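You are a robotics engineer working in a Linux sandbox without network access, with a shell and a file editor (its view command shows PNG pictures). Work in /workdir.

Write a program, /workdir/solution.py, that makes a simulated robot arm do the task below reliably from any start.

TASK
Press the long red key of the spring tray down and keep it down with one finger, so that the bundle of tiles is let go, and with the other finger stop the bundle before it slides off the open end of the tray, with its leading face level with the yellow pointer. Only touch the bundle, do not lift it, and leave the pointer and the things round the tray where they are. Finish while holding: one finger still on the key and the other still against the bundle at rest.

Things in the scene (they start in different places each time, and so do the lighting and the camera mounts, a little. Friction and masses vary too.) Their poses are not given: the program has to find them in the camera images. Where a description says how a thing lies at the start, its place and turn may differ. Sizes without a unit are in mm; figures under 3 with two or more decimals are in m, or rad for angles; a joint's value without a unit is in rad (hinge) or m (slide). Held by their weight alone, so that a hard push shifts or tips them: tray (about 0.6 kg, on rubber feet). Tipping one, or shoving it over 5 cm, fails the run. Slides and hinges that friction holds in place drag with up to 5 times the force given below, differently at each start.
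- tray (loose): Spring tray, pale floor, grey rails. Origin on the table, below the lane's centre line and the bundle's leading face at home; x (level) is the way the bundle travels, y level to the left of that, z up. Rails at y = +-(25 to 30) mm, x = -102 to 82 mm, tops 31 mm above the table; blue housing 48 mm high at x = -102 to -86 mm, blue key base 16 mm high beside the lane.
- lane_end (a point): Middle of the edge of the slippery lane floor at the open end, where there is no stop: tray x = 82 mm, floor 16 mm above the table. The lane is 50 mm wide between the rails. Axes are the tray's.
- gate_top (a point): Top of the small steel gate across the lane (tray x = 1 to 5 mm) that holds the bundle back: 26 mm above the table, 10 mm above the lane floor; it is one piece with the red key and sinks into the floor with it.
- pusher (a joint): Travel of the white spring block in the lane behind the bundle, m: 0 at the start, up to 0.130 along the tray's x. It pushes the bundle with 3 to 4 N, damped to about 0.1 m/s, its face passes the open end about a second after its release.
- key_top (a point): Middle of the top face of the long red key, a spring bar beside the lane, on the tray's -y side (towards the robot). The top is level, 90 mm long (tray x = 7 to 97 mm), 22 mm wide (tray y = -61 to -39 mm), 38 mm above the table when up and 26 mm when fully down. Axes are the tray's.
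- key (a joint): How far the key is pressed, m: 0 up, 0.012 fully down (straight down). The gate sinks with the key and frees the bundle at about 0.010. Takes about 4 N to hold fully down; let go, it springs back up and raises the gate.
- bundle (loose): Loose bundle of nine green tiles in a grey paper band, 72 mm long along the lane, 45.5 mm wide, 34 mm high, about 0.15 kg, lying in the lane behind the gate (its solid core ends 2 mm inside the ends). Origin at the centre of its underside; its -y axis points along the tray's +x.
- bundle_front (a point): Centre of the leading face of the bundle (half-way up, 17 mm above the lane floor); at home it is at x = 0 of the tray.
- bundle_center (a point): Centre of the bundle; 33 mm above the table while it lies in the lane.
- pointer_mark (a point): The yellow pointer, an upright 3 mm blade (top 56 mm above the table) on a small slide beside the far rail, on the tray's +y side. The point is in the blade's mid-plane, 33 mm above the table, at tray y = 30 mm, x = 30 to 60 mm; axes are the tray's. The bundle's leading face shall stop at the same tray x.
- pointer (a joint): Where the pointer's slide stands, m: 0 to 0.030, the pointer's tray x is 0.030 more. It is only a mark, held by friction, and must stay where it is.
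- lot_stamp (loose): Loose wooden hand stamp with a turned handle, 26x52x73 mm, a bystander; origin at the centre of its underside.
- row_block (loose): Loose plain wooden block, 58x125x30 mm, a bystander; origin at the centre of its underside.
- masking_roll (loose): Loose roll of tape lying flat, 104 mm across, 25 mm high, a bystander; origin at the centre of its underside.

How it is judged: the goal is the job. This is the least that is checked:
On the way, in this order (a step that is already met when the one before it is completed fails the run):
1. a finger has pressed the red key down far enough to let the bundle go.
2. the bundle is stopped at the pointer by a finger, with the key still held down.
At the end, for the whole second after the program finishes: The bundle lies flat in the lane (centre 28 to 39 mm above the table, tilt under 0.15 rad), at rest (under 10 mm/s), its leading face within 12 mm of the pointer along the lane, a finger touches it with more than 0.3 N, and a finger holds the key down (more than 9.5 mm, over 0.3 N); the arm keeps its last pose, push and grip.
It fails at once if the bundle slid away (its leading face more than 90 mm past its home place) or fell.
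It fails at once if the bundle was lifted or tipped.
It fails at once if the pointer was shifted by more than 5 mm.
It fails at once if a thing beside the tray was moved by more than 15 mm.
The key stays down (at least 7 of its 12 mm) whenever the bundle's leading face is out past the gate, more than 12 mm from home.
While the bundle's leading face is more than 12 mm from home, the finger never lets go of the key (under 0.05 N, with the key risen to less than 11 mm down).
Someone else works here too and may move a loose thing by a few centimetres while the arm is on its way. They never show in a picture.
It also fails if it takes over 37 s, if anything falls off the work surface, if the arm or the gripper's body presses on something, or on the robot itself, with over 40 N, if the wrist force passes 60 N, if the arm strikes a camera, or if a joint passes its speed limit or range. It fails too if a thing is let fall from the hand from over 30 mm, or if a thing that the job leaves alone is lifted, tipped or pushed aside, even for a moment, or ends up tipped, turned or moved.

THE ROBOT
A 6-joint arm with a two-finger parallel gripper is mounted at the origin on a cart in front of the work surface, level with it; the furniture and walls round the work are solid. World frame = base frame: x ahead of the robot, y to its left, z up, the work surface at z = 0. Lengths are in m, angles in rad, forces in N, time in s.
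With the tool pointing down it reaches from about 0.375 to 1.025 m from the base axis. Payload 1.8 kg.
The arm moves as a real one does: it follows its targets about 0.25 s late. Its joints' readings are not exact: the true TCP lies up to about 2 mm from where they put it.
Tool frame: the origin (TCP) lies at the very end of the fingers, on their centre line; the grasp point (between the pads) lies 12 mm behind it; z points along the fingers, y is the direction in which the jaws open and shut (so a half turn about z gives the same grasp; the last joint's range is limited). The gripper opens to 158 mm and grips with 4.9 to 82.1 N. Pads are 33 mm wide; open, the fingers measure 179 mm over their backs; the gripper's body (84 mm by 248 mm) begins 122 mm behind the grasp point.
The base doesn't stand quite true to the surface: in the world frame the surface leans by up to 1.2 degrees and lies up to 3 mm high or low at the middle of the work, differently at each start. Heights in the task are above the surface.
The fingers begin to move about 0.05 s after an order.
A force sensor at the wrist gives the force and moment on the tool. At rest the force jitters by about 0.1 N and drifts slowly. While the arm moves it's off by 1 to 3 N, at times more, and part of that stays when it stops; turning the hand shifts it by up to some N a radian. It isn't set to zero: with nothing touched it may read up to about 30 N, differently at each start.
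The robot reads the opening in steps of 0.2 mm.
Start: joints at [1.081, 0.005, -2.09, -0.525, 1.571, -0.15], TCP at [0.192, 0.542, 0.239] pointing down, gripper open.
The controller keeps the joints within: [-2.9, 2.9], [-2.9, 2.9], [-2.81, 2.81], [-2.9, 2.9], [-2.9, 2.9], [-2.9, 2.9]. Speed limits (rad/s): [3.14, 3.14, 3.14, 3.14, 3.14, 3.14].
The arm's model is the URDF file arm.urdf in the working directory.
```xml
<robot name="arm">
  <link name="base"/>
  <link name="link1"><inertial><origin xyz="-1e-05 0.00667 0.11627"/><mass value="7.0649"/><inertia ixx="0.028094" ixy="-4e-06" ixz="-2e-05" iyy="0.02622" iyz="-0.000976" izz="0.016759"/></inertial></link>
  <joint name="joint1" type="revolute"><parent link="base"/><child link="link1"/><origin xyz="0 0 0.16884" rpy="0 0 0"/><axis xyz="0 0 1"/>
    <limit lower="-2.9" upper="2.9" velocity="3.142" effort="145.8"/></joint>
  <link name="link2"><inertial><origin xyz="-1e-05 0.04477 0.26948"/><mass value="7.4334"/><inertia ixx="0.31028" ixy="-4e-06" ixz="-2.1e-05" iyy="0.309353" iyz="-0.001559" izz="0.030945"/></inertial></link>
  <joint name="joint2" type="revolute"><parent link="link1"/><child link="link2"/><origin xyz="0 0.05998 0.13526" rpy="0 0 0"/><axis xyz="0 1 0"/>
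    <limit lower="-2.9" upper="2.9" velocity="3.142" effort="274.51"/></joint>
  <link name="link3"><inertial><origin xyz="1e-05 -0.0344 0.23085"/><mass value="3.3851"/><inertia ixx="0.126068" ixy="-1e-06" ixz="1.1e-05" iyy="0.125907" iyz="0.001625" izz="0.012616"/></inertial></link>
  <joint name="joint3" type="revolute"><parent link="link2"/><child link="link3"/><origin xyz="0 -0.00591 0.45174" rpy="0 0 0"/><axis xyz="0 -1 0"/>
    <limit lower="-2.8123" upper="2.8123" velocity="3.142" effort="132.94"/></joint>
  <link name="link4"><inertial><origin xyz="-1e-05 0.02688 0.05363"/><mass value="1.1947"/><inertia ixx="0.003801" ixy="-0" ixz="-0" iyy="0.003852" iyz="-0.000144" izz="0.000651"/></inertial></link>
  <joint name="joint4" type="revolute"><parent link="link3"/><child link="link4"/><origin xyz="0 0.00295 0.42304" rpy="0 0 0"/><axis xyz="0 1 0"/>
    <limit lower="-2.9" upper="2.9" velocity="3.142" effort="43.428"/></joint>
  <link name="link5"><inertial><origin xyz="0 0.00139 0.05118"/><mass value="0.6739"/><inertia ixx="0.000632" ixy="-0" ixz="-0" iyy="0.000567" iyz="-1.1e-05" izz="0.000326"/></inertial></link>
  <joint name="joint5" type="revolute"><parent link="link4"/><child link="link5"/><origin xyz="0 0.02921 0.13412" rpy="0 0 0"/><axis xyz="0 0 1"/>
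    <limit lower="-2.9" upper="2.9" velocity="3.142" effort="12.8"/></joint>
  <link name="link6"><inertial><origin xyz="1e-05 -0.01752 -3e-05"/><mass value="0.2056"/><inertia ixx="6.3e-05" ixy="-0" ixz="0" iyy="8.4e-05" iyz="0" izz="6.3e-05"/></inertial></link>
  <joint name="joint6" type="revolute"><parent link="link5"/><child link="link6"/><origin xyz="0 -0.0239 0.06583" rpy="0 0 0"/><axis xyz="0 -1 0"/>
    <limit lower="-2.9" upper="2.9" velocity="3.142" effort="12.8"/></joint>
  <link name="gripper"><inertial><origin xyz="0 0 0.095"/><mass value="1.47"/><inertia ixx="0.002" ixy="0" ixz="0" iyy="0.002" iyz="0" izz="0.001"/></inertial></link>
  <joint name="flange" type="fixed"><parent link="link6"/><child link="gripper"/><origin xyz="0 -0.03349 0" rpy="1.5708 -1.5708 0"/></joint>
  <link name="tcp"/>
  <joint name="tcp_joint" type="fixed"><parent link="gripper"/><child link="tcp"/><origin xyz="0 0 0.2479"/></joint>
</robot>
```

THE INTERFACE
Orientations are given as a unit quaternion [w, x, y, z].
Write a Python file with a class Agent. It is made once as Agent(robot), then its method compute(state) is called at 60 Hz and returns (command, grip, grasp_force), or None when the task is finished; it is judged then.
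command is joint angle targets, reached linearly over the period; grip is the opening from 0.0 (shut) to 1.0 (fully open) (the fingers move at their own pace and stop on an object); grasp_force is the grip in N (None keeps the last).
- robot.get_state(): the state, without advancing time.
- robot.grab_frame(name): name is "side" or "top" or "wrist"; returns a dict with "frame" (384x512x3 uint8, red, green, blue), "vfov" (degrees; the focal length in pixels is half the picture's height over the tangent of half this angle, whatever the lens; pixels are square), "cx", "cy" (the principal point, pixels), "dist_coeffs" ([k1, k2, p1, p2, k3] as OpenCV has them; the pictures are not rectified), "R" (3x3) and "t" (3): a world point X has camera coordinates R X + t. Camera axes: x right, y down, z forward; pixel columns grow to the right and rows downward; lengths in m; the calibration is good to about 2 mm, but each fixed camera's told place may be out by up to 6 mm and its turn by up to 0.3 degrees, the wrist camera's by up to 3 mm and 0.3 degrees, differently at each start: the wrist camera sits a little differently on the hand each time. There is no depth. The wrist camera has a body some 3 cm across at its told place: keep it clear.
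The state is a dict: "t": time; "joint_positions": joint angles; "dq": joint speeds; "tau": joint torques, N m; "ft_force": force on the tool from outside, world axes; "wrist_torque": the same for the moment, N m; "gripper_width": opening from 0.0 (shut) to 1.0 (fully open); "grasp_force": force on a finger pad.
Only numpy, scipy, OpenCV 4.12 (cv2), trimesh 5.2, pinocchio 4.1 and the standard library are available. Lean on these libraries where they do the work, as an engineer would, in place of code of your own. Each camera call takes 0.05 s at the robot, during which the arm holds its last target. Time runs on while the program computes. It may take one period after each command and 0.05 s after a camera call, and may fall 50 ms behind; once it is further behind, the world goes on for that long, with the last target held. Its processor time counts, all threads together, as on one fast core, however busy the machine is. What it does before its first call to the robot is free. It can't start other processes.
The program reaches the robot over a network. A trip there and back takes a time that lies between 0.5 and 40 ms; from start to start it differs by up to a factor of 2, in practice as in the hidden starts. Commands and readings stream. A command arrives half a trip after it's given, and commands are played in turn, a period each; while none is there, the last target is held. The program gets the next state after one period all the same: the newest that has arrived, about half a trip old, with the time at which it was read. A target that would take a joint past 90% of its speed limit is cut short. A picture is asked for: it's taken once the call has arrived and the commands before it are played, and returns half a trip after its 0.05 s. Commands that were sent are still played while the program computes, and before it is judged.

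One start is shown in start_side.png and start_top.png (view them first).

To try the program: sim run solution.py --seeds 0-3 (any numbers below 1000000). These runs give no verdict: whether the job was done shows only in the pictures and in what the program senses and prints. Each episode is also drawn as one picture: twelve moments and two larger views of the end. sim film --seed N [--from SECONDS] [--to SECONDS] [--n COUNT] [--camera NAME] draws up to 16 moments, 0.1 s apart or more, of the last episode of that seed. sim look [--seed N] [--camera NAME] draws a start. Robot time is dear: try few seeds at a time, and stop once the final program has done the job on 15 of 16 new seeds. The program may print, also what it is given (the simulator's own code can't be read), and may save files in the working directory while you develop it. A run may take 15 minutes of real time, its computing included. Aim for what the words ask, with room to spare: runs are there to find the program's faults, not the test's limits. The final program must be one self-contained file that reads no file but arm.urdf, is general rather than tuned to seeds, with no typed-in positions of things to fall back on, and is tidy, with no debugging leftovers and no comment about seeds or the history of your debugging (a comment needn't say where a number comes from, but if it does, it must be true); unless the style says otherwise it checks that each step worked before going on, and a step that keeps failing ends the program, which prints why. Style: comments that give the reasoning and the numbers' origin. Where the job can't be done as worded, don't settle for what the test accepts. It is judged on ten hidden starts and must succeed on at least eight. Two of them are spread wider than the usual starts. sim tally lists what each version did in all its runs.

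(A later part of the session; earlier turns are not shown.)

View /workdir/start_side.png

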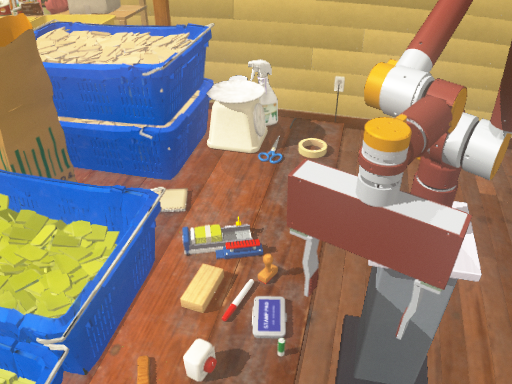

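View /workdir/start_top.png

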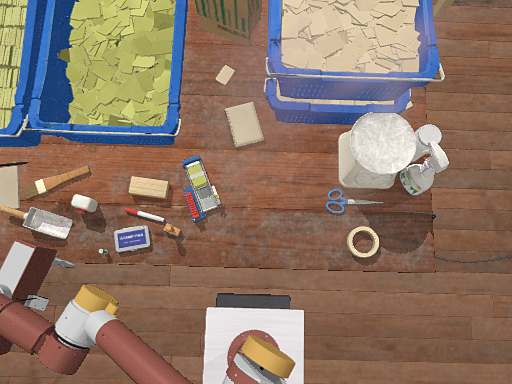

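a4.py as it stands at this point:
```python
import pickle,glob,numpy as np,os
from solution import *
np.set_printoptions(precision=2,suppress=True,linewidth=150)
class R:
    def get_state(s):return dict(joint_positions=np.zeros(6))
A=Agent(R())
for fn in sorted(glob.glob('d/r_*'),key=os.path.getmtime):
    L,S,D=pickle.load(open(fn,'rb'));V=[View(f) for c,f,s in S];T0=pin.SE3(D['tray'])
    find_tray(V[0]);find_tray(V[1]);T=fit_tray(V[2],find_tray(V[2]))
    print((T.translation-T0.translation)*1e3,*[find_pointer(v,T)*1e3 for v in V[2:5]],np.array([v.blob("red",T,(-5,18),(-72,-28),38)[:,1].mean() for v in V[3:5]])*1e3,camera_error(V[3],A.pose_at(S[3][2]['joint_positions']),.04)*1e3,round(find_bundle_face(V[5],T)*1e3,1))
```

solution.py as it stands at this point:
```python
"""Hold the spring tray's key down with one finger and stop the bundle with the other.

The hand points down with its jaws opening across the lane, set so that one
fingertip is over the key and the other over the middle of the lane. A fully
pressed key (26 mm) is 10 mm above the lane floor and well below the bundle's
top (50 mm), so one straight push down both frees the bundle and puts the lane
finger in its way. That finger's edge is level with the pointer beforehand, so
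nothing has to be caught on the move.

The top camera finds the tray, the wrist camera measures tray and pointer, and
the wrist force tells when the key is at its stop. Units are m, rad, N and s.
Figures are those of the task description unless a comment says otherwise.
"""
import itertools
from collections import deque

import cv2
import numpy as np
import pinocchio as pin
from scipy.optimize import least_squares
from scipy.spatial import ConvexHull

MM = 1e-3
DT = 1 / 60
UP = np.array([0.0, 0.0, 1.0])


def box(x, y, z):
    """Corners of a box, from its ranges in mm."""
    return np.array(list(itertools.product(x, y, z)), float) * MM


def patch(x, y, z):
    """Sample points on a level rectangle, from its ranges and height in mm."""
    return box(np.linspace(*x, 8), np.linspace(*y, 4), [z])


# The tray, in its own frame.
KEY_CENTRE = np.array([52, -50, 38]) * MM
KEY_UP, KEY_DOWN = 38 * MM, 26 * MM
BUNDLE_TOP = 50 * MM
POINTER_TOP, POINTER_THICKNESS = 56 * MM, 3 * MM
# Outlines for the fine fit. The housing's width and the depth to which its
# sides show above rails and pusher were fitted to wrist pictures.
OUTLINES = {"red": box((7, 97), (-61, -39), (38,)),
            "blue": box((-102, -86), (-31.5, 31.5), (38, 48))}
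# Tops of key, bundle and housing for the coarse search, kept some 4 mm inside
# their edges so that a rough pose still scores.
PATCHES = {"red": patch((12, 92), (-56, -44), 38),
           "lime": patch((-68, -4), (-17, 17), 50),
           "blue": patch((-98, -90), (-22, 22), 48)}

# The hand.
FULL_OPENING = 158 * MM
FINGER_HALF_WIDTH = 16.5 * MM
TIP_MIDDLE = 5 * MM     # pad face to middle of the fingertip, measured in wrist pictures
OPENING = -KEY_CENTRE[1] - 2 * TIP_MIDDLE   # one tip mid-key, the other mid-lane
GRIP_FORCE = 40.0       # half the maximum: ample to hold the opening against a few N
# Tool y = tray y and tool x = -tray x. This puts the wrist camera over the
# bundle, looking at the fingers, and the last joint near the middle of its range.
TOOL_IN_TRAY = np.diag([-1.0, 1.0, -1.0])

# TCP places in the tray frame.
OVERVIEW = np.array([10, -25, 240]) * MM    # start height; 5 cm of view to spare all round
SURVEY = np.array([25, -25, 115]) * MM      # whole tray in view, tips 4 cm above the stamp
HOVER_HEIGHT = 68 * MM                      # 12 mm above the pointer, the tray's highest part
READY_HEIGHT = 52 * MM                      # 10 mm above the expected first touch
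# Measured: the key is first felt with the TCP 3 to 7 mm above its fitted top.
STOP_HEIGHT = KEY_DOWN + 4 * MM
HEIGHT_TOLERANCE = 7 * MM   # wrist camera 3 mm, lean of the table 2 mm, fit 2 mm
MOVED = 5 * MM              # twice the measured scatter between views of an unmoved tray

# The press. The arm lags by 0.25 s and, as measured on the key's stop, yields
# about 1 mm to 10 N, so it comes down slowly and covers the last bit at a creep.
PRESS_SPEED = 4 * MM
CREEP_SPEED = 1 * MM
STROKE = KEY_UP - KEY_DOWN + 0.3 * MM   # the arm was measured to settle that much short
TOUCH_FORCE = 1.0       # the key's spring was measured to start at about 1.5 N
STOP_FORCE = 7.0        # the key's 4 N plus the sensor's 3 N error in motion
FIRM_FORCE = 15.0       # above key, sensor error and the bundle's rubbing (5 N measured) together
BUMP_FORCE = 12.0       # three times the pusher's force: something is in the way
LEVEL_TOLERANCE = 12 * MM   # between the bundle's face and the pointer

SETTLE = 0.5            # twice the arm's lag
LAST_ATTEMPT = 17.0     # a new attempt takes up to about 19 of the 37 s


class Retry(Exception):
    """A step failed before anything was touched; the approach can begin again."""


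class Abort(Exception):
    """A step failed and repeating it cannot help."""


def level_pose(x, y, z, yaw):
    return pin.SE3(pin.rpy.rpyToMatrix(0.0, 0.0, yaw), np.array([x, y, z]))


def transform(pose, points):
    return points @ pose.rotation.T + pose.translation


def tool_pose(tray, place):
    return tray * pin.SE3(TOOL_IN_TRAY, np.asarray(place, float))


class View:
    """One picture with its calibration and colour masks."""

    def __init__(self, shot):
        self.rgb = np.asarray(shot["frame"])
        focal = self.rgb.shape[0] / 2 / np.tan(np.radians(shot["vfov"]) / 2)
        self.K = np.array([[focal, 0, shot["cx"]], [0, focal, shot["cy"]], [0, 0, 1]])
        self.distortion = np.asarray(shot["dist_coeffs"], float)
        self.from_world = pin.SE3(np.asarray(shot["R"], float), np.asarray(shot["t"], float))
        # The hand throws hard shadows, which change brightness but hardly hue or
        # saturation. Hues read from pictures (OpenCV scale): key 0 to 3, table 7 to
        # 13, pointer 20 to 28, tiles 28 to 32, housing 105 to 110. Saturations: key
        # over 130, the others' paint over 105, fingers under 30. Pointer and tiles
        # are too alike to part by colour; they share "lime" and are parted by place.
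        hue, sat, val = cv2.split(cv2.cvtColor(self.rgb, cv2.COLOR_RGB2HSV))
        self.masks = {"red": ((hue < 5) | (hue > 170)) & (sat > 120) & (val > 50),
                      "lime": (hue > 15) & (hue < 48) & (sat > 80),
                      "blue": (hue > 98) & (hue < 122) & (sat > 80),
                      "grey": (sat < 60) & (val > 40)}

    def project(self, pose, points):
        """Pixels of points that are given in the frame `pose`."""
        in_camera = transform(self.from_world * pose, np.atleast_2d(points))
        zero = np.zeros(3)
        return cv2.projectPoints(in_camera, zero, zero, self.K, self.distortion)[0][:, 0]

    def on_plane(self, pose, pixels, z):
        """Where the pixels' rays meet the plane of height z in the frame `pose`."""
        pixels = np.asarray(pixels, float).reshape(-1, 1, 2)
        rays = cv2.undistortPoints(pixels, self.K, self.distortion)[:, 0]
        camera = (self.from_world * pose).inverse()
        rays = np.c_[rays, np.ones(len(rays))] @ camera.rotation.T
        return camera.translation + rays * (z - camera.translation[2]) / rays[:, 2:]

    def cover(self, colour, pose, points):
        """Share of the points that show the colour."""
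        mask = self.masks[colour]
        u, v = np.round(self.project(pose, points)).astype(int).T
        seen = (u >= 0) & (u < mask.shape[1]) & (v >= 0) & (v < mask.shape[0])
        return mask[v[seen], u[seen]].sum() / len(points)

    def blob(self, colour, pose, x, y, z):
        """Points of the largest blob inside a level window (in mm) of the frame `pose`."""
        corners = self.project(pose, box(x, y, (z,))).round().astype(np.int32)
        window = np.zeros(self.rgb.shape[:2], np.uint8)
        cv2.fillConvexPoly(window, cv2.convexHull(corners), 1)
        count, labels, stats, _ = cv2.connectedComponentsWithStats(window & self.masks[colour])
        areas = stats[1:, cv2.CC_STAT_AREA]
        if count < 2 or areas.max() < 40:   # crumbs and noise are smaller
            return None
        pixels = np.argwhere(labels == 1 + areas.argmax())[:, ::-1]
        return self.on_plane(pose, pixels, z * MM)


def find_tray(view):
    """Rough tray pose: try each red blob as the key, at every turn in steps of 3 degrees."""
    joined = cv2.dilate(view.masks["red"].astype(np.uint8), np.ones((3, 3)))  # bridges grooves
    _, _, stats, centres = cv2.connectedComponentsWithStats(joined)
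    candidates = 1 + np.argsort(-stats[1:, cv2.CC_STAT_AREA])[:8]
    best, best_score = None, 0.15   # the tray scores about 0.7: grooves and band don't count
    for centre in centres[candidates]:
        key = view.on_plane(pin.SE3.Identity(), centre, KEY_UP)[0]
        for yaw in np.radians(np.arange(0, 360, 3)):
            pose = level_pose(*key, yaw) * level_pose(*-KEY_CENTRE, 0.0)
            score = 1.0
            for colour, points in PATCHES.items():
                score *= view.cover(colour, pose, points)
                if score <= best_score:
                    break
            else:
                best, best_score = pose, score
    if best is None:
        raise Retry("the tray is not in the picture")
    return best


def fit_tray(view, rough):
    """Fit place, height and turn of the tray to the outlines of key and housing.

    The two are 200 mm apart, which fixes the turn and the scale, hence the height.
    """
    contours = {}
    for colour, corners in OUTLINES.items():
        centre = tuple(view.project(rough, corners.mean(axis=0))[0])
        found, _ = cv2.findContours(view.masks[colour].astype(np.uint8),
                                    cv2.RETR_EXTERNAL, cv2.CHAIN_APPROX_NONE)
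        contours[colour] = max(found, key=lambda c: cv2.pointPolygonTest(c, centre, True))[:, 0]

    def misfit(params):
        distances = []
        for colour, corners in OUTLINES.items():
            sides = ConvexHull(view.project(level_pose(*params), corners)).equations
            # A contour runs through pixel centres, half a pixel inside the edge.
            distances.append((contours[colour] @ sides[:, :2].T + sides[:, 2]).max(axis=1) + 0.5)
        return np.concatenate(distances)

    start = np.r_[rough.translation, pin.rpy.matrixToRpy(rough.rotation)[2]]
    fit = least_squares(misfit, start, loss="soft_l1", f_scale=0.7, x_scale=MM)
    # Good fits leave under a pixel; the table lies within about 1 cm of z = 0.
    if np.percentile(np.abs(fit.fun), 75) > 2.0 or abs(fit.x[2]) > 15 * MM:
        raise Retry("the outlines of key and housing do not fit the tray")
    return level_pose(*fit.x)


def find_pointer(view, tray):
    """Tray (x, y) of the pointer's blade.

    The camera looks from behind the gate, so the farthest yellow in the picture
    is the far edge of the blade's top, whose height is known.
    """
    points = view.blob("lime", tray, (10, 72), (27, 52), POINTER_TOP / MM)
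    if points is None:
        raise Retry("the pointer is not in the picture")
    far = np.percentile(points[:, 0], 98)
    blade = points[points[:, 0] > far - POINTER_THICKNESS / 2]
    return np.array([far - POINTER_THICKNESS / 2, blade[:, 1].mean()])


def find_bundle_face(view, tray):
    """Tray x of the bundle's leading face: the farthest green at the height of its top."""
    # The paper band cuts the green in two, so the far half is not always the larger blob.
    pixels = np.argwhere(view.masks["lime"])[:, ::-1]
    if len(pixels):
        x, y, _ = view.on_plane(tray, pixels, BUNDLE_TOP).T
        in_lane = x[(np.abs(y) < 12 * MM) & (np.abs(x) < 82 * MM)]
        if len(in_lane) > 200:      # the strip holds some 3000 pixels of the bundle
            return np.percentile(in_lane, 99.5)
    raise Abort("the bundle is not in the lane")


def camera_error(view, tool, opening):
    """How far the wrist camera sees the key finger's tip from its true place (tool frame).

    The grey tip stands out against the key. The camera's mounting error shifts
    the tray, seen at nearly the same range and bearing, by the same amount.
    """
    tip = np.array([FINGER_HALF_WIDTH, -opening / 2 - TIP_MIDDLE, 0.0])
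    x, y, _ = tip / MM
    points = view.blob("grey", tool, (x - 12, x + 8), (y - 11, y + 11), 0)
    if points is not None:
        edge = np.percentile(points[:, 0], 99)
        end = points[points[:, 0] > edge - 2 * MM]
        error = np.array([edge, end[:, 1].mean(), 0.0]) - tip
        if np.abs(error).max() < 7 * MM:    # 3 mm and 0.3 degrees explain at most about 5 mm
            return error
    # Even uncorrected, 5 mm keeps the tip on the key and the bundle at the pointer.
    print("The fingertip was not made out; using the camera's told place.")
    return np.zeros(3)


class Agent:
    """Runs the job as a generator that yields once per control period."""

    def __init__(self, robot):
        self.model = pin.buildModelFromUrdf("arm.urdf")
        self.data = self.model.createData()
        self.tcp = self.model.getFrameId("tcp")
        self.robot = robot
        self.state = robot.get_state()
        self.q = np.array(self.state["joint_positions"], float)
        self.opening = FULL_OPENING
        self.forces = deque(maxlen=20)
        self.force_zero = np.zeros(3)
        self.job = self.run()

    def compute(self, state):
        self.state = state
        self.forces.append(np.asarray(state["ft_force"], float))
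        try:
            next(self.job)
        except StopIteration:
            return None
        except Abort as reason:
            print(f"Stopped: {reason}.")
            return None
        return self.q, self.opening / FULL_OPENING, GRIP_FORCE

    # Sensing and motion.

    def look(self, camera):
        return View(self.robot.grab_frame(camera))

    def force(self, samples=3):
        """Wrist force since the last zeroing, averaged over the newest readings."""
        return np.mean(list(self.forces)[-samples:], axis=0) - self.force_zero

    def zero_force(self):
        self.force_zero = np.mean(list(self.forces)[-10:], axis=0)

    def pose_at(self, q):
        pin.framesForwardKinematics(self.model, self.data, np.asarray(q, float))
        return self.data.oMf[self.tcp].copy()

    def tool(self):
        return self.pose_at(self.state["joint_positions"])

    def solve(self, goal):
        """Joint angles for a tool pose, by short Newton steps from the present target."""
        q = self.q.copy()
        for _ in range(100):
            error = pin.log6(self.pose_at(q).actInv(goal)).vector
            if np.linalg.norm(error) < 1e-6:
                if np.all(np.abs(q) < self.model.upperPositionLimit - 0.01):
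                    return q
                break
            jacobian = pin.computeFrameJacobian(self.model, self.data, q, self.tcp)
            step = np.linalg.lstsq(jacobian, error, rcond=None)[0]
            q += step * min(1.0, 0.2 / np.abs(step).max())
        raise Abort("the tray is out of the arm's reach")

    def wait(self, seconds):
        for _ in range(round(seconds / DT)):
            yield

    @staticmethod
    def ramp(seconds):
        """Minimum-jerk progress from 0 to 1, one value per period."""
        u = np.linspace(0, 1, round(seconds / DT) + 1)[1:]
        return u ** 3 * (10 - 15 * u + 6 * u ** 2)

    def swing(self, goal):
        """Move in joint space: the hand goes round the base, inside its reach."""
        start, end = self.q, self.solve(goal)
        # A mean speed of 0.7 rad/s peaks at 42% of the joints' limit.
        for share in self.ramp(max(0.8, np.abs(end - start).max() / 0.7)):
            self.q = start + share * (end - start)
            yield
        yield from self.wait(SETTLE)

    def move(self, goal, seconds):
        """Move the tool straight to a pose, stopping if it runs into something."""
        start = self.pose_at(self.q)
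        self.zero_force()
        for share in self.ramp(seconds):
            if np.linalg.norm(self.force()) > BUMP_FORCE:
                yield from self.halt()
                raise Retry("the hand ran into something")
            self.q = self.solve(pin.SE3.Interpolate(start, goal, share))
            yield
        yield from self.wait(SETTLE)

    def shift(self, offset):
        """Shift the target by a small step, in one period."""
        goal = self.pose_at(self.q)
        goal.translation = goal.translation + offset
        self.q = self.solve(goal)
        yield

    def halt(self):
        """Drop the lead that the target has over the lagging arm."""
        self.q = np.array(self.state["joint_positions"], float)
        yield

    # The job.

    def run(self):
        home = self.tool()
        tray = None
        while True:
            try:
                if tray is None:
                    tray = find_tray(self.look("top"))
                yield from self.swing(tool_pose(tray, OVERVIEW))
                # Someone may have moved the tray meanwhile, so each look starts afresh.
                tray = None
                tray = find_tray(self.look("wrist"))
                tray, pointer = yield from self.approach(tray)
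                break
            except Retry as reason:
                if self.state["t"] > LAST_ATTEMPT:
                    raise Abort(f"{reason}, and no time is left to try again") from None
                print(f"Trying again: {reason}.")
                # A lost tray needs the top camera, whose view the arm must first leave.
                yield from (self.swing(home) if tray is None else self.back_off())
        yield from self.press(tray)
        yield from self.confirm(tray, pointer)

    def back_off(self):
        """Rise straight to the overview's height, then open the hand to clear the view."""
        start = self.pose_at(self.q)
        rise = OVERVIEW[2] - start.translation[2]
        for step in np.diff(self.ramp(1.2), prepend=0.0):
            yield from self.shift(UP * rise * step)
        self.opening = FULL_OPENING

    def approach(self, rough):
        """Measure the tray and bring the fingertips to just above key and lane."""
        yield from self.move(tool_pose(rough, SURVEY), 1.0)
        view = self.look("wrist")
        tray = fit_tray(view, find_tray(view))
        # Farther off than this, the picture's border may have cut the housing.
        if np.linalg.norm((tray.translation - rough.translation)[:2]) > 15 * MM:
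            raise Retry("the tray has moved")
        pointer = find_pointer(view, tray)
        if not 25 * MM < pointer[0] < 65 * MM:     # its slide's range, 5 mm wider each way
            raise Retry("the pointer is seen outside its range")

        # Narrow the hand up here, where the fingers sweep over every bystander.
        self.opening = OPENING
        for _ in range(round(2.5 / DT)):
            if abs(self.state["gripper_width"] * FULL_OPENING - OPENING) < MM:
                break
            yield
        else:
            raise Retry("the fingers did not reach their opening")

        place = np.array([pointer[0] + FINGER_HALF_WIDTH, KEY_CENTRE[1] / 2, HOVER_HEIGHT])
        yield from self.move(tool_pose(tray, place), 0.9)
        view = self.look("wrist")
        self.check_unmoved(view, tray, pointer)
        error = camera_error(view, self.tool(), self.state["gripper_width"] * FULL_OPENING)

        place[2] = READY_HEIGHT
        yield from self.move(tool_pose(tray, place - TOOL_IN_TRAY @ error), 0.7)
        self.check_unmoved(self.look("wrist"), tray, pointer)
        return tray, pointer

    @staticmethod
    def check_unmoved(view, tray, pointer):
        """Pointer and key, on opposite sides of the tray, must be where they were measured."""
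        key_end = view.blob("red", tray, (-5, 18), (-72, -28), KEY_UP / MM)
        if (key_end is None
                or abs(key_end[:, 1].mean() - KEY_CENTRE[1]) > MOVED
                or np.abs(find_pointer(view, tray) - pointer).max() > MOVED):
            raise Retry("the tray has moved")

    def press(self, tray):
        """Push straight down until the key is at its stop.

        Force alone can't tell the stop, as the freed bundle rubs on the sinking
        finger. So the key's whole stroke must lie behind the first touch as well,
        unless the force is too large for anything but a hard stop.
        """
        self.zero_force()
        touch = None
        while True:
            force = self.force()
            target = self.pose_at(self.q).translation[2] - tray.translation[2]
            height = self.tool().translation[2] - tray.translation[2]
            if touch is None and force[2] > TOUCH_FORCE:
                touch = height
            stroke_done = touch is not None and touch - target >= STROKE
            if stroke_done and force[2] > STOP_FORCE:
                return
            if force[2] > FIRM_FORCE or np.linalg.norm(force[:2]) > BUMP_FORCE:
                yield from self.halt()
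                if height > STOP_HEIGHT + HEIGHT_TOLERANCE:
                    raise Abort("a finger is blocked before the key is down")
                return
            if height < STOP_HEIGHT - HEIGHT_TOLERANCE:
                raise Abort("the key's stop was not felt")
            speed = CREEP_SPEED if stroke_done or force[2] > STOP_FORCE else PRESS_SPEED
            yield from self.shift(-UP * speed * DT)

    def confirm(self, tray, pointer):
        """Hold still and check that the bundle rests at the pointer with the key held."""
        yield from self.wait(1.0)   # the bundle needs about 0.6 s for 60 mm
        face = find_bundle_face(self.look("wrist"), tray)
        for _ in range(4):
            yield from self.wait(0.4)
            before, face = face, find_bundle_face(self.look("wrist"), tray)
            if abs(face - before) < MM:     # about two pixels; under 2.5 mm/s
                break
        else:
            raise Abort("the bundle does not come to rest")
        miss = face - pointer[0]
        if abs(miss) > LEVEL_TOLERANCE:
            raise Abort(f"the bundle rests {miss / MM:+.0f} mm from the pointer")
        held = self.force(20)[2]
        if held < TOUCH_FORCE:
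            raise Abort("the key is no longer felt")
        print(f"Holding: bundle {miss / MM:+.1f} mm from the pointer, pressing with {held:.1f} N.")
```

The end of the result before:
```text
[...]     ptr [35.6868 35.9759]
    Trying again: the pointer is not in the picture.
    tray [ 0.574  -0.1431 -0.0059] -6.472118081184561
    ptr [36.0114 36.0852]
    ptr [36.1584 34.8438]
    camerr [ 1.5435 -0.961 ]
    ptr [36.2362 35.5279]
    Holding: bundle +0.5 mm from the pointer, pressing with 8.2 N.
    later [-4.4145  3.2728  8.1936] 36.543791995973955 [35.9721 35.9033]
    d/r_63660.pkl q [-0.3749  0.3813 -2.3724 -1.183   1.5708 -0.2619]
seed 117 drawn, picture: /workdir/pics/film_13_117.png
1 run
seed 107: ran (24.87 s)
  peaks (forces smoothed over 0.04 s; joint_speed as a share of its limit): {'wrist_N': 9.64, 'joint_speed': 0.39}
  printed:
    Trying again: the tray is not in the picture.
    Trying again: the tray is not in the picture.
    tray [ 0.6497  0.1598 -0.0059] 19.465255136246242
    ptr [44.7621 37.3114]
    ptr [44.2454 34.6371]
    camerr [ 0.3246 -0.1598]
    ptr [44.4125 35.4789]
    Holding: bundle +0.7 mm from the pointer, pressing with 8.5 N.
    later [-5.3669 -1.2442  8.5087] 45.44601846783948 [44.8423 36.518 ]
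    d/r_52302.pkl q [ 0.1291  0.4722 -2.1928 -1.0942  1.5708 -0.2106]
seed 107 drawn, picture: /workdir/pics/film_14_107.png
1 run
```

```bash
cd /workdir; python3 - <<'E'
import pickle,cv2,numpy as np
from solution import *
def mk(f):
    v=View(f);m=np.zeros_like(v.rgb);m[v.masks['red']]=(0,0,255);m[v.masks['lime']]=(0,255,0);m[v.masks['blue']]=(255,0,0);return np.vstack([v.rgb[...,::-1],m])
a=pickle.load(open('d/r_84811.pkl','rb'))[1];b=pickle.load(open('d/r_52302.pkl','rb'))[1]
cv2.imwrite('m.png',np.hstack([mk(a[5][1]),mk(b[2][1]),mk(b[3][1])]));print([(c,round(s['t'],1)) for c,f,s in b])
E
```

View /workdir/m.png

```text
[('top', 0.0), ('wrist', 1.9), ('top', 3.8), ('wrist', 5.7), ('wrist', 7.3), ('wrist', 9.8), ('wrist', 11.4), ('wrist', 13.5), ('wrist', 14.8), ('wrist', 21.3), ('wrist', 21.8), ('wrist', 23.4), ('side', 23.4)]
```

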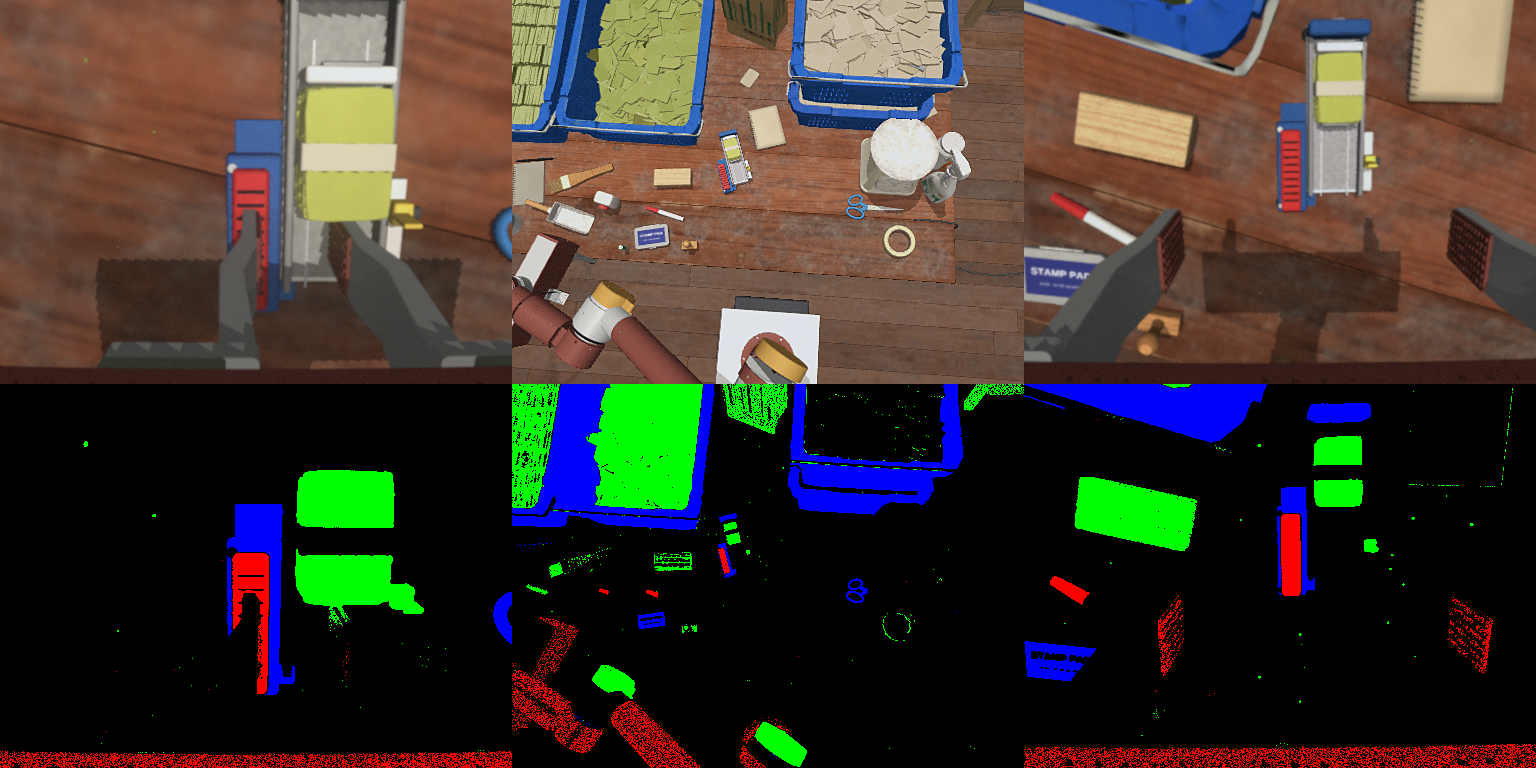

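```bash
cd /workdir; python3 - <<'E'
s=open('solution.py').read()
def rep(a,b):
    global s
    assert s.count(a)==1,a
    s=s.replace(a,b)
def between(a,b,new):
    global s
    i=s.index(a);j=s.index(b,i)
    s=s[:i]+new+s[j:]
rep('''Pointer and tiles
        # are too alike to part by colour; they share "lime" and are parted by place.''','''Yellow and green
        # overlap, so pointer and tiles are also told apart by place.''')
rep('''"lime": (hue > 15) & (hue < 48) & (sat > 80),''','''"yellow": (hue > 15) & (hue < 36) & (sat > 80),
                      "green": (hue > 23) & (hue < 48) & (sat > 80),''')
rep('"lime": patch','"green": patch')
rep('view.blob("lime"','view.blob("yellow"')
rep('''    # The paper band cuts the green in two, so the far half is not always the larger blob.
    pixels = np.argwhere(view.masks["lime"])[:, ::-1]
''','''    # The tiles tint the finger that touches them; opening the mask removes those specks.
    solid = cv2.morphologyEx(view.masks["green"].astype(np.uint8), cv2.MORPH_OPEN, np.ones((9, 9)))
    pixels = np.argwhere(solid)[:, ::-1]
''')
between('    _, _, stats, centres = cv2','        for yaw in','''    count, _, stats, centres = cv2.connectedComponentsWithStats(joined)
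    if count < 2:
        raise Retry("nothing red is in the picture")
    keys = view.on_plane(pin.SE3.Identity(), centres[1:], KEY_UP)
    # The arm and its pads are reddish too, so take the blobs nearest to the key in area.
    pixel_size = transform(view.from_world, keys)[:, 2] / view.K[0, 0]
    area_ratio = stats[1:, cv2.CC_STAT_AREA] * pixel_size ** 2 / KEY_AREA
    best, best_score = None, 0.15   # the tray scores about 0.7: grooves and band don't count
    for key in keys[np.argsort(np.abs(np.log(area_ratio)))[:8]]:
''')
rep('KEY_UP, KEY_DOWN =','KEY_AREA = 90 * MM * 22 * MM\nKEY_UP, KEY_DOWN =')
rep('try each red blob as the key','try red blobs as the key')
open('solution.py','w').write(s)
E
mkdir -p d/inj; mv d/r_63660.pkl d/r_52302.pkl d/inj; python3 a4.py
python3 - <<'E'
import pickle,cv2,numpy as np
from solution import *
f=dict(pickle.load(open('d/p0.pkl','rb'))['top']);o=[]
for fn in open('looks.txt').read().split():
    f['frame']=cv2.imread(fn)[...,::-1].copy();v=View(f);p=find_tray(v);o.append(np.prod([v.cover(c,p,x) for c,x in PATCHES.items()]))
print(np.round(o,2))
E
cat solution.py; sim run solution.py --seeds 200-207
```

```text
[-0.3   0.03  0.1 ] [57.28 35.95] [56.58 34.44] [56.37 35.18] [-49.9 -49.8] [ 0.93 -1.01  0.  ] 57.0
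[ 0.01 -0.06  0.55] [29.77 35.92] [29.84 34.29] [29.86 34.66] [-50.02 -49.88] [ 2.17 -0.23  0.  ] 29.6
[-0.02 -0.03  0.17] [34.1  35.78] [33.68 34.17] [34.16 35.82] [-49.82 -49.89] [-1.49 -1.97  0.  ] 32.7
[0.   0.01 0.45] [55.31 36.49] [54.7 34.8] [54.73 35.49] [-50.21 -49.95] [-0.89 -1.6   0.  ] 54.0
[-0.01  0.02  0.18] [51.46 35.93] [50.82 35.18] [51.01 36.22] [-49.56 -49.74] [-0.89 -0.01  0.  ] 50.5
[ 0.11 -0.1   0.23] [32.59 36.2 ] [32.05 35.42] [32.25 36.38] [-49.81 -49.74] [-0.27  0.21  0.  ] 31.1
[0.7  0.62 0.7  0.62 0.82 0.74 0.76 0.72 0.75 0.76 0.62 0.75 0.76 0.75
 0.75 0.72 0.75 0.67 0.65 0.72 0.75 0.52 0.76 0.69]
"""Hold the spring tray's key down with one finger and stop the bundle with the other.

The hand points down with its jaws opening across the lane, set so that one
fingertip is over the key and the other over the middle of the lane. A fully
pressed key (26 mm) is 10 mm above the lane floor and well below the bundle's
top (50 mm), so one straight push down both frees the bundle and puts the lane
finger in its way. That finger's edge is level with the pointer beforehand, so
nothing has to be caught on the move.

The top camera finds the tray, the wrist camera measures tray and pointer, and
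the wrist force tells when the key is at its stop. Units are m, rad, N and s.
Figures are those of the task description unless a comment says otherwise.
"""
import itertools
from collections import deque

import cv2
import numpy as np
import pinocchio as pin
from scipy.optimize import least_squares
from scipy.spatial import ConvexHull

MM = 1e-3
DT = 1 / 60
UP = np.array([0.0, 0.0, 1.0])


def box(x, y, z):
    """Corners of a box, from its ranges in mm."""
    return np.array(list(itertools.product(x, y, z)), float) * MM


def patch(x, y, z):
    """Sample points on a level rectangle, from its ranges and height in mm."""
    return box(np.linspace(*x, 8), np.linspace(*y, 4), [z])


# The tray, in its own frame.
KEY_CENTRE = np.array([52, -50, 38]) * MM
KEY_AREA = 90 * MM * 22 * MM
KEY_UP, KEY_DOWN = 38 * MM, 26 * MM
BUNDLE_TOP = 50 * MM
POINTER_TOP, POINTER_THICKNESS = 56 * MM, 3 * MM
# Outlines for the fine fit. The housing's width and the depth to which its
# sides show above rails and pusher were fitted to wrist pictures.
OUTLINES = {"red": box((7, 97), (-61, -39), (38,)),
            "blue": box((-102, -86), (-31.5, 31.5), (38, 48))}
# Tops of key, bundle and housing for the coarse search, kept some 4 mm inside
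# their edges so that a rough pose still scores.
PATCHES = {"red": patch((12, 92), (-56, -44), 38),
           "green": patch((-68, -4), (-17, 17), 50),
           "blue": patch((-98, -90), (-22, 22), 48)}

# The hand.
FULL_OPENING = 158 * MM
FINGER_HALF_WIDTH = 16.5 * MM
TIP_MIDDLE = 5 * MM     # pad face to middle of the fingertip, measured in wrist pictures
OPENING = -KEY_CENTRE[1] - 2 * TIP_MIDDLE   # one tip mid-key, the other mid-lane
GRIP_FORCE = 40.0       # half the maximum: ample to hold the opening against a few N
# Tool y = tray y and tool x = -tray x. This puts the wrist camera over the
# bundle, looking at the fingers, and the last joint near the middle of its range.
TOOL_IN_TRAY = np.diag([-1.0, 1.0, -1.0])

# TCP places in the tray frame.
OVERVIEW = np.array([10, -25, 240]) * MM    # start height; 5 cm of view to spare all round
SURVEY = np.array([25, -25, 115]) * MM      # whole tray in view, tips 4 cm above the stamp
HOVER_HEIGHT = 68 * MM                      # 12 mm above the pointer, the tray's highest part
READY_HEIGHT = 52 * MM                      # 10 mm above the expected first touch
# Measured: the key is first felt with the TCP 3 to 7 mm above its fitted top.
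STOP_HEIGHT = KEY_DOWN + 4 * MM
HEIGHT_TOLERANCE = 7 * MM   # wrist camera 3 mm, lean of the table 2 mm, fit 2 mm
MOVED = 5 * MM              # twice the measured scatter between views of an unmoved tray

# The press. The arm lags by 0.25 s and, as measured on the key's stop, yields
# about 1 mm to 10 N, so it comes down slowly and covers the last bit at a creep.
PRESS_SPEED = 4 * MM
CREEP_SPEED = 1 * MM
STROKE = KEY_UP - KEY_DOWN + 0.3 * MM   # the arm was measured to settle that much short
TOUCH_FORCE = 1.0       # the key's spring was measured to start at about 1.5 N
STOP_FORCE = 7.0        # the key's 4 N plus the sensor's 3 N error in motion
FIRM_FORCE = 15.0       # above key, sensor error and the bundle's rubbing (5 N measured) together
BUMP_FORCE = 12.0       # three times the pusher's force: something is in the way
LEVEL_TOLERANCE = 12 * MM   # between the bundle's face and the pointer

SETTLE = 0.5            # twice the arm's lag
LAST_ATTEMPT = 17.0     # a new attempt takes up to about 19 of the 37 s


class Retry(Exception):
    """A step failed before anything was touched; the approach can begin again."""


class Abort(Exception):
    """A step failed and repeating it cannot help."""


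def level_pose(x, y, z, yaw):
    return pin.SE3(pin.rpy.rpyToMatrix(0.0, 0.0, yaw), np.array([x, y, z]))


def transform(pose, points):
    return points @ pose.rotation.T + pose.translation


def tool_pose(tray, place):
    return tray * pin.SE3(TOOL_IN_TRAY, np.asarray(place, float))


class View:
    """One picture with its calibration and colour masks."""

    def __init__(self, shot):
        self.rgb = np.asarray(shot["frame"])
        focal = self.rgb.shape[0] / 2 / np.tan(np.radians(shot["vfov"]) / 2)
        self.K = np.array([[focal, 0, shot["cx"]], [0, focal, shot["cy"]], [0, 0, 1]])
        self.distortion = np.asarray(shot["dist_coeffs"], float)
        self.from_world = pin.SE3(np.asarray(shot["R"], float), np.asarray(shot["t"], float))
        # The hand throws hard shadows, which change brightness but hardly hue or
        # saturation. Hues read from pictures (OpenCV scale): key 0 to 3, table 7 to
        # 13, pointer 20 to 28, tiles 28 to 32, housing 105 to 110. Saturations: key
        # over 130, the others' paint over 105, fingers under 30. Yellow and green
        # overlap, so pointer and tiles are also told apart by place.
        hue, sat, val = cv2.split(cv2.cvtColor(self.rgb, cv2.COLOR_RGB2HSV))
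        self.masks = {"red": ((hue < 5) | (hue > 170)) & (sat > 120) & (val > 50),
                      "yellow": (hue > 15) & (hue < 36) & (sat > 80),
                      "green": (hue > 23) & (hue < 48) & (sat > 80),
                      "blue": (hue > 98) & (hue < 122) & (sat > 80),
                      "grey": (sat < 60) & (val > 40)}

    def project(self, pose, points):
        """Pixels of points that are given in the frame `pose`."""
        in_camera = transform(self.from_world * pose, np.atleast_2d(points))
        zero = np.zeros(3)
        return cv2.projectPoints(in_camera, zero, zero, self.K, self.distortion)[0][:, 0]

    def on_plane(self, pose, pixels, z):
        """Where the pixels' rays meet the plane of height z in the frame `pose`."""
        pixels = np.asarray(pixels, float).reshape(-1, 1, 2)
        rays = cv2.undistortPoints(pixels, self.K, self.distortion)[:, 0]
        camera = (self.from_world * pose).inverse()
        rays = np.c_[rays, np.ones(len(rays))] @ camera.rotation.T
        return camera.translation + rays * (z - camera.translation[2]) / rays[:, 2:]

    def cover(self, colour, pose, points):
        """Share of the points that show the colour."""
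        mask = self.masks[colour]
        u, v = np.round(self.project(pose, points)).astype(int).T
        seen = (u >= 0) & (u < mask.shape[1]) & (v >= 0) & (v < mask.shape[0])
        return mask[v[seen], u[seen]].sum() / len(points)

    def blob(self, colour, pose, x, y, z):
        """Points of the largest blob inside a level window (in mm) of the frame `pose`."""
        corners = self.project(pose, box(x, y, (z,))).round().astype(np.int32)
        window = np.zeros(self.rgb.shape[:2], np.uint8)
        cv2.fillConvexPoly(window, cv2.convexHull(corners), 1)
        count, labels, stats, _ = cv2.connectedComponentsWithStats(window & self.masks[colour])
        areas = stats[1:, cv2.CC_STAT_AREA]
        if count < 2 or areas.max() < 40:   # crumbs and noise are smaller
            return None
        pixels = np.argwhere(labels == 1 + areas.argmax())[:, ::-1]
        return self.on_plane(pose, pixels, z * MM)


def find_tray(view):
    """Rough tray pose: try red blobs as the key, at every turn in steps of 3 degrees."""
    joined = cv2.dilate(view.masks["red"].astype(np.uint8), np.ones((3, 3)))  # bridges grooves
    count, _, stats, centres = cv2.connectedComponentsWithStats(joined)
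    if count < 2:
        raise Retry("nothing red is in the picture")
    keys = view.on_plane(pin.SE3.Identity(), centres[1:], KEY_UP)
    # The arm and its pads are reddish too, so take the blobs nearest to the key in area.
    pixel_size = transform(view.from_world, keys)[:, 2] / view.K[0, 0]
    area_ratio = stats[1:, cv2.CC_STAT_AREA] * pixel_size ** 2 / KEY_AREA
    best, best_score = None, 0.15   # the tray scores about 0.7: grooves and band don't count
    for key in keys[np.argsort(np.abs(np.log(area_ratio)))[:8]]:
        for yaw in np.radians(np.arange(0, 360, 3)):
            pose = level_pose(*key, yaw) * level_pose(*-KEY_CENTRE, 0.0)
            score = 1.0
            for colour, points in PATCHES.items():
                score *= view.cover(colour, pose, points)
                if score <= best_score:
                    break
            else:
                best, best_score = pose, score
    if best is None:
        raise Retry("the tray is not in the picture")
    return best


def fit_tray(view, rough):
    """Fit place, height and turn of the tray to the outlines of key and housing.

    The two are 200 mm apart, which fixes the turn and the scale, hence the height.
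    """
    contours = {}
    for colour, corners in OUTLINES.items():
        centre = tuple(view.project(rough, corners.mean(axis=0))[0])
        found, _ = cv2.findContours(view.masks[colour].astype(np.uint8),
                                    cv2.RETR_EXTERNAL, cv2.CHAIN_APPROX_NONE)
        contours[colour] = max(found, key=lambda c: cv2.pointPolygonTest(c, centre, True))[:, 0]

    def misfit(params):
        distances = []
        for colour, corners in OUTLINES.items():
            sides = ConvexHull(view.project(level_pose(*params), corners)).equations
            # A contour runs through pixel centres, half a pixel inside the edge.
            distances.append((contours[colour] @ sides[:, :2].T + sides[:, 2]).max(axis=1) + 0.5)
        return np.concatenate(distances)

    start = np.r_[rough.translation, pin.rpy.matrixToRpy(rough.rotation)[2]]
    fit = least_squares(misfit, start, loss="soft_l1", f_scale=0.7, x_scale=MM)
    # Good fits leave under a pixel; the table lies within about 1 cm of z = 0.
    if np.percentile(np.abs(fit.fun), 75) > 2.0 or abs(fit.x[2]) > 15 * MM:
        raise Retry("the outlines of key and housing do not fit the tray")
    return level_pose(*fit.x)


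def find_pointer(view, tray):
    """Tray (x, y) of the pointer's blade.

    The camera looks from behind the gate, so the farthest yellow in the picture
    is the far edge of the blade's top, whose height is known.
    """
    points = view.blob("yellow", tray, (10, 72), (27, 52), POINTER_TOP / MM)
    if points is None:
        raise Retry("the pointer is not in the picture")
    far = np.percentile(points[:, 0], 98)
    blade = points[points[:, 0] > far - POINTER_THICKNESS / 2]
    return np.array([far - POINTER_THICKNESS / 2, blade[:, 1].mean()])


def find_bundle_face(view, tray):
    """Tray x of the bundle's leading face: the farthest green at the height of its top."""
    # The tiles tint the finger that touches them; opening the mask removes those specks.
    solid = cv2.morphologyEx(view.masks["green"].astype(np.uint8), cv2.MORPH_OPEN, np.ones((9, 9)))
    pixels = np.argwhere(solid)[:, ::-1]
    if len(pixels):
        x, y, _ = view.on_plane(tray, pixels, BUNDLE_TOP).T
        in_lane = x[(np.abs(y) < 12 * MM) & (np.abs(x) < 82 * MM)]
        if len(in_lane) > 200:      # the strip holds some 3000 pixels of the bundle
            return np.percentile(in_lane, 99.5)
    raise Abort("the bundle is not in the lane")


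def camera_error(view, tool, opening):
    """How far the wrist camera sees the key finger's tip from its true place (tool frame).

    The grey tip stands out against the key. The camera's mounting error shifts
    the tray, seen at nearly the same range and bearing, by the same amount.
    """
    tip = np.array([FINGER_HALF_WIDTH, -opening / 2 - TIP_MIDDLE, 0.0])
    x, y, _ = tip / MM
    points = view.blob("grey", tool, (x - 12, x + 8), (y - 11, y + 11), 0)
    if points is not None:
        edge = np.percentile(points[:, 0], 99)
        end = points[points[:, 0] > edge - 2 * MM]
        error = np.array([edge, end[:, 1].mean(), 0.0]) - tip
        if np.abs(error).max() < 7 * MM:    # 3 mm and 0.3 degrees explain at most about 5 mm
            return error
    # Even uncorrected, 5 mm keeps the tip on the key and the bundle at the pointer.
    print("The fingertip was not made out; using the camera's told place.")
    return np.zeros(3)


class Agent:
    """Runs the job as a generator that yields once per control period."""

    def __init__(self, robot):
        self.model = pin.buildModelFromUrdf("arm.urdf")
        self.data = self.model.createData()
        self.tcp = self.model.getFrameId("tcp")
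        self.robot = robot
        self.state = robot.get_state()
        self.q = np.array(self.state["joint_positions"], float)
        self.opening = FULL_OPENING
        self.forces = deque(maxlen=20)
        self.force_zero = np.zeros(3)
        self.job = self.run()

    def compute(self, state):
        self.state = state
        self.forces.append(np.asarray(state["ft_force"], float))
        try:
            next(self.job)
        except StopIteration:
            return None
        except Abort as reason:
            print(f"Stopped: {reason}.")
            return None
        return self.q, self.opening / FULL_OPENING, GRIP_FORCE

    # Sensing and motion.

    def look(self, camera):
        return View(self.robot.grab_frame(camera))

    def force(self, samples=3):
        """Wrist force since the last zeroing, averaged over the newest readings."""
        return np.mean(list(self.forces)[-samples:], axis=0) - self.force_zero

    def zero_force(self):
        self.force_zero = np.mean(list(self.forces)[-10:], axis=0)

    def pose_at(self, q):
        pin.framesForwardKinematics(self.model, self.data, np.asarray(q, float))
        return self.data.oMf[self.tcp].copy()

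    def tool(self):
        return self.pose_at(self.state["joint_positions"])

    def solve(self, goal):
        """Joint angles for a tool pose, by short Newton steps from the present target."""
        q = self.q.copy()
        for _ in range(100):
            error = pin.log6(self.pose_at(q).actInv(goal)).vector
            if np.linalg.norm(error) < 1e-6:
                if np.all(np.abs(q) < self.model.upperPositionLimit - 0.01):
                    return q
                break
            jacobian = pin.computeFrameJacobian(self.model, self.data, q, self.tcp)
            step = np.linalg.lstsq(jacobian, error, rcond=None)[0]
            q += step * min(1.0, 0.2 / np.abs(step).max())
        raise Abort("the tray is out of the arm's reach")

    def wait(self, seconds):
        for _ in range(round(seconds / DT)):
            yield

    @staticmethod
    def ramp(seconds):
        """Minimum-jerk progress from 0 to 1, one value per period."""
        u = np.linspace(0, 1, round(seconds / DT) + 1)[1:]
        return u ** 3 * (10 - 15 * u + 6 * u ** 2)

    def swing(self, goal):
        """Move in joint space: the hand goes round the base, inside its reach."""
        start, end = self.q, self.solve(goal)
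        # A mean speed of 0.7 rad/s peaks at 42% of the joints' limit.
        for share in self.ramp(max(0.8, np.abs(end - start).max() / 0.7)):
            self.q = start + share * (end - start)
            yield
        yield from self.wait(SETTLE)

    def move(self, goal, seconds):
        """Move the tool straight to a pose, stopping if it runs into something."""
        start = self.pose_at(self.q)
        self.zero_force()
        for share in self.ramp(seconds):
            if np.linalg.norm(self.force()) > BUMP_FORCE:
                yield from self.halt()
                raise Retry("the hand ran into something")
            self.q = self.solve(pin.SE3.Interpolate(start, goal, share))
            yield
        yield from self.wait(SETTLE)

    def shift(self, offset):
        """Shift the target by a small step, in one period."""
        goal = self.pose_at(self.q)
        goal.translation = goal.translation + offset
        self.q = self.solve(goal)
        yield

    def halt(self):
        """Drop the lead that the target has over the lagging arm."""
        self.q = np.array(self.state["joint_positions"], float)
        yield

    # The job.

    def run(self):
        home = self.tool()
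        tray = None
        while True:
            try:
                if tray is None:
                    tray = find_tray(self.look("top"))
                yield from self.swing(tool_pose(tray, OVERVIEW))
                # Someone may have moved the tray meanwhile, so each look starts afresh.
                tray = None
                tray = find_tray(self.look("wrist"))
                tray, pointer = yield from self.approach(tray)
                break
            except Retry as reason:
                if self.state["t"] > LAST_ATTEMPT:
                    raise Abort(f"{reason}, and no time is left to try again") from None
                print(f"Trying again: {reason}.")
                # A lost tray needs the top camera, whose view the arm must first leave.
                yield from (self.swing(home) if tray is None else self.back_off())
        yield from self.press(tray)
        yield from self.confirm(tray, pointer)

    def back_off(self):
        """Rise straight to the overview's height, then open the hand to clear the view."""
        start = self.pose_at(self.q)
        rise = OVERVIEW[2] - start.translation[2]
        for step in np.diff(self.ramp(1.2), prepend=0.0):
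            yield from self.shift(UP * rise * step)
        self.opening = FULL_OPENING

    def approach(self, rough):
        """Measure the tray and bring the fingertips to just above key and lane."""
        yield from self.move(tool_pose(rough, SURVEY), 1.0)
        view = self.look("wrist")
        tray = fit_tray(view, find_tray(view))
        # Farther off than this, the picture's border may have cut the housing.
        if np.linalg.norm((tray.translation - rough.translation)[:2]) > 15 * MM:
            raise Retry("the tray has moved")
        pointer = find_pointer(view, tray)
        if not 25 * MM < pointer[0] < 65 * MM:     # its slide's range, 5 mm wider each way
            raise Retry("the pointer is seen outside its range")

        # Narrow the hand up here, where the fingers sweep over every bystander.
        self.opening = OPENING
        for _ in range(round(2.5 / DT)):
            if abs(self.state["gripper_width"] * FULL_OPENING - OPENING) < MM:
                break
            yield
        else:
            raise Retry("the fingers did not reach their opening")

        place = np.array([pointer[0] + FINGER_HALF_WIDTH, KEY_CENTRE[1] / 2, HOVER_HEIGHT])
        yield from self.move(tool_pose(tray, place), 0.9)
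        view = self.look("wrist")
        self.check_unmoved(view, tray, pointer)
        error = camera_error(view, self.tool(), self.state["gripper_width"] * FULL_OPENING)

        place[2] = READY_HEIGHT
        yield from self.move(tool_pose(tray, place - TOOL_IN_TRAY @ error), 0.7)
        self.check_unmoved(self.look("wrist"), tray, pointer)
        return tray, pointer

    @staticmethod
    def check_unmoved(view, tray, pointer):
        """Pointer and key, on opposite sides of the tray, must be where they were measured."""
        key_end = view.blob("red", tray, (-5, 18), (-72, -28), KEY_UP / MM)
        if (key_end is None
                or abs(key_end[:, 1].mean() - KEY_CENTRE[1]) > MOVED
                or np.abs(find_pointer(view, tray) - pointer).max() > MOVED):
            raise Retry("the tray has moved")

    def press(self, tray):
        """Push straight down until the key is at its stop.

        Force alone can't tell the stop, as the freed bundle rubs on the sinking
        finger. So the key's whole stroke must lie behind the first touch as well,
        unless the force is too large for anything but a hard stop.
        """
        self.zero_force()
        touch = None
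        while True:
            force = self.force()
            target = self.pose_at(self.q).translation[2] - tray.translation[2]
            height = self.tool().translation[2] - tray.translation[2]
            if touch is None and force[2] > TOUCH_FORCE:
                touch = height
            stroke_done = touch is not None and touch - target >= STROKE
            if stroke_done and force[2] > STOP_FORCE:
                return
            if force[2] > FIRM_FORCE or np.linalg.norm(force[:2]) > BUMP_FORCE:
                yield from self.halt()
                if height > STOP_HEIGHT + HEIGHT_TOLERANCE:
                    raise Abort("a finger is blocked before the key is down")
                return
            if height < STOP_HEIGHT - HEIGHT_TOLERANCE:
                raise Abort("the key's stop was not felt")
            speed = CREEP_SPEED if stroke_done or force[2] > STOP_FORCE else PRESS_SPEED
            yield from self.shift(-UP * speed * DT)

    def confirm(self, tray, pointer):
        """Hold still and check that the bundle rests at the pointer with the key held."""
        yield from self.wait(1.0)   # the bundle needs about 0.6 s for 60 mm
        face = find_bundle_face(self.look("wrist"), tray)
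        for _ in range(4):
            yield from self.wait(0.4)
            before, face = face, find_bundle_face(self.look("wrist"), tray)
            if abs(face - before) < MM:     # about two pixels; under 2.5 mm/s
                break
        else:
            raise Abort("the bundle does not come to rest")
        miss = face - pointer[0]
        if abs(miss) > LEVEL_TOLERANCE:
            raise Abort(f"the bundle rests {miss / MM:+.0f} mm from the pointer")
        held = self.force(20)[2]
        if held < TOUCH_FORCE:
            raise Abort("the key is no longer felt")
        print(f"Holding: bundle {miss / MM:+.1f} mm from the pointer, pressing with {held:.1f} N.")
seed 200: ran (16.18 s)
  peaks (forces smoothed over 0.04 s; joint_speed as a share of its limit): {'wrist_N': 10.63, 'joint_speed': 0.4}
  printed:
    Holding: bundle -0.9 mm from the pointer, pressing with 9.0 N.
seed 201: ran (16.45 s)
  peaks (forces smoothed over 0.04 s; joint_speed as a share of its limit): {'wrist_N': 10.45, 'joint_speed': 0.41}
  printed:
    Holding: bundle -0.4 mm from the pointer, pressing with 9.1 N.
seed 202: ran (15.92 s)
  peaks (forces smoothed over 0.04 s; joint_speed as a share of its limit): {'wrist_N': 13.54, 'joint_speed': 0.4}
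  printed:
    Holding: bundle +1.0 mm from the pointer, pressing with 11.6 N.
seed 203: ran (15.11 s)
  peaks (forces smoothed over 0.04 s; joint_speed as a share of its limit): {'wrist_N': 9.74, 'joint_speed': 0.4}
  printed:
    Holding: bundle +1.0 mm from the pointer, pressing with 8.7 N.
seed 204: ran (15.52 s)
  peaks (forces smoothed over 0.04 s; joint_speed as a share of its limit): {'wrist_N': 10.2, 'joint_speed': 0.4}
  printed:
    Holding: bundle +0.4 mm from the pointer, pressing with 10.1 N.
seed 205: ran (16.0 s)
  peaks (forces smoothed over 0.04 s; joint_speed as a share of its limit): {'wrist_N': 8.54, 'joint_speed': 0.4}
  printed:
    Holding: bundle +0.5 mm from the pointer, pressing with 7.7 N.
seed 206: ran (15.89 s)
  peaks (forces smoothed over 0.04 s; joint_speed as a share of its limit): {'wrist_N': 8.51, 'joint_speed': 0.4}
  printed:
    Holding: bundle -0.1 mm from the pointer, pressing with 8.9 N.
seed 207: ran (16.37 s)
  peaks (forces smoothed over 0.04 s; joint_speed as a share of its limit): {'wrist_N': 12.81, 'joint_speed': 0.4}
  printed:
    Holding: bundle +1.1 mm from the pointer, pressing with 10.6 N.
seed 200 drawn, picture: /workdir/pics/film_22_200.png
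seed 201 drawn, picture: /workdir/pics/film_22_201.png
seed 202 drawn, picture: /workdir/pics/film_22_202.png
seed 203 drawn, picture: /workdir/pics/film_22_203.png
seed 204 drawn, picture: /workdir/pics/film_22_204.png
seed 205 drawn, picture: /workdir/pics/film_22_205.png
seed 206 drawn, picture: /workdir/pics/film_22_206.png
seed 207 drawn, picture: /workdir/pics/film_22_207.png
8 run
```

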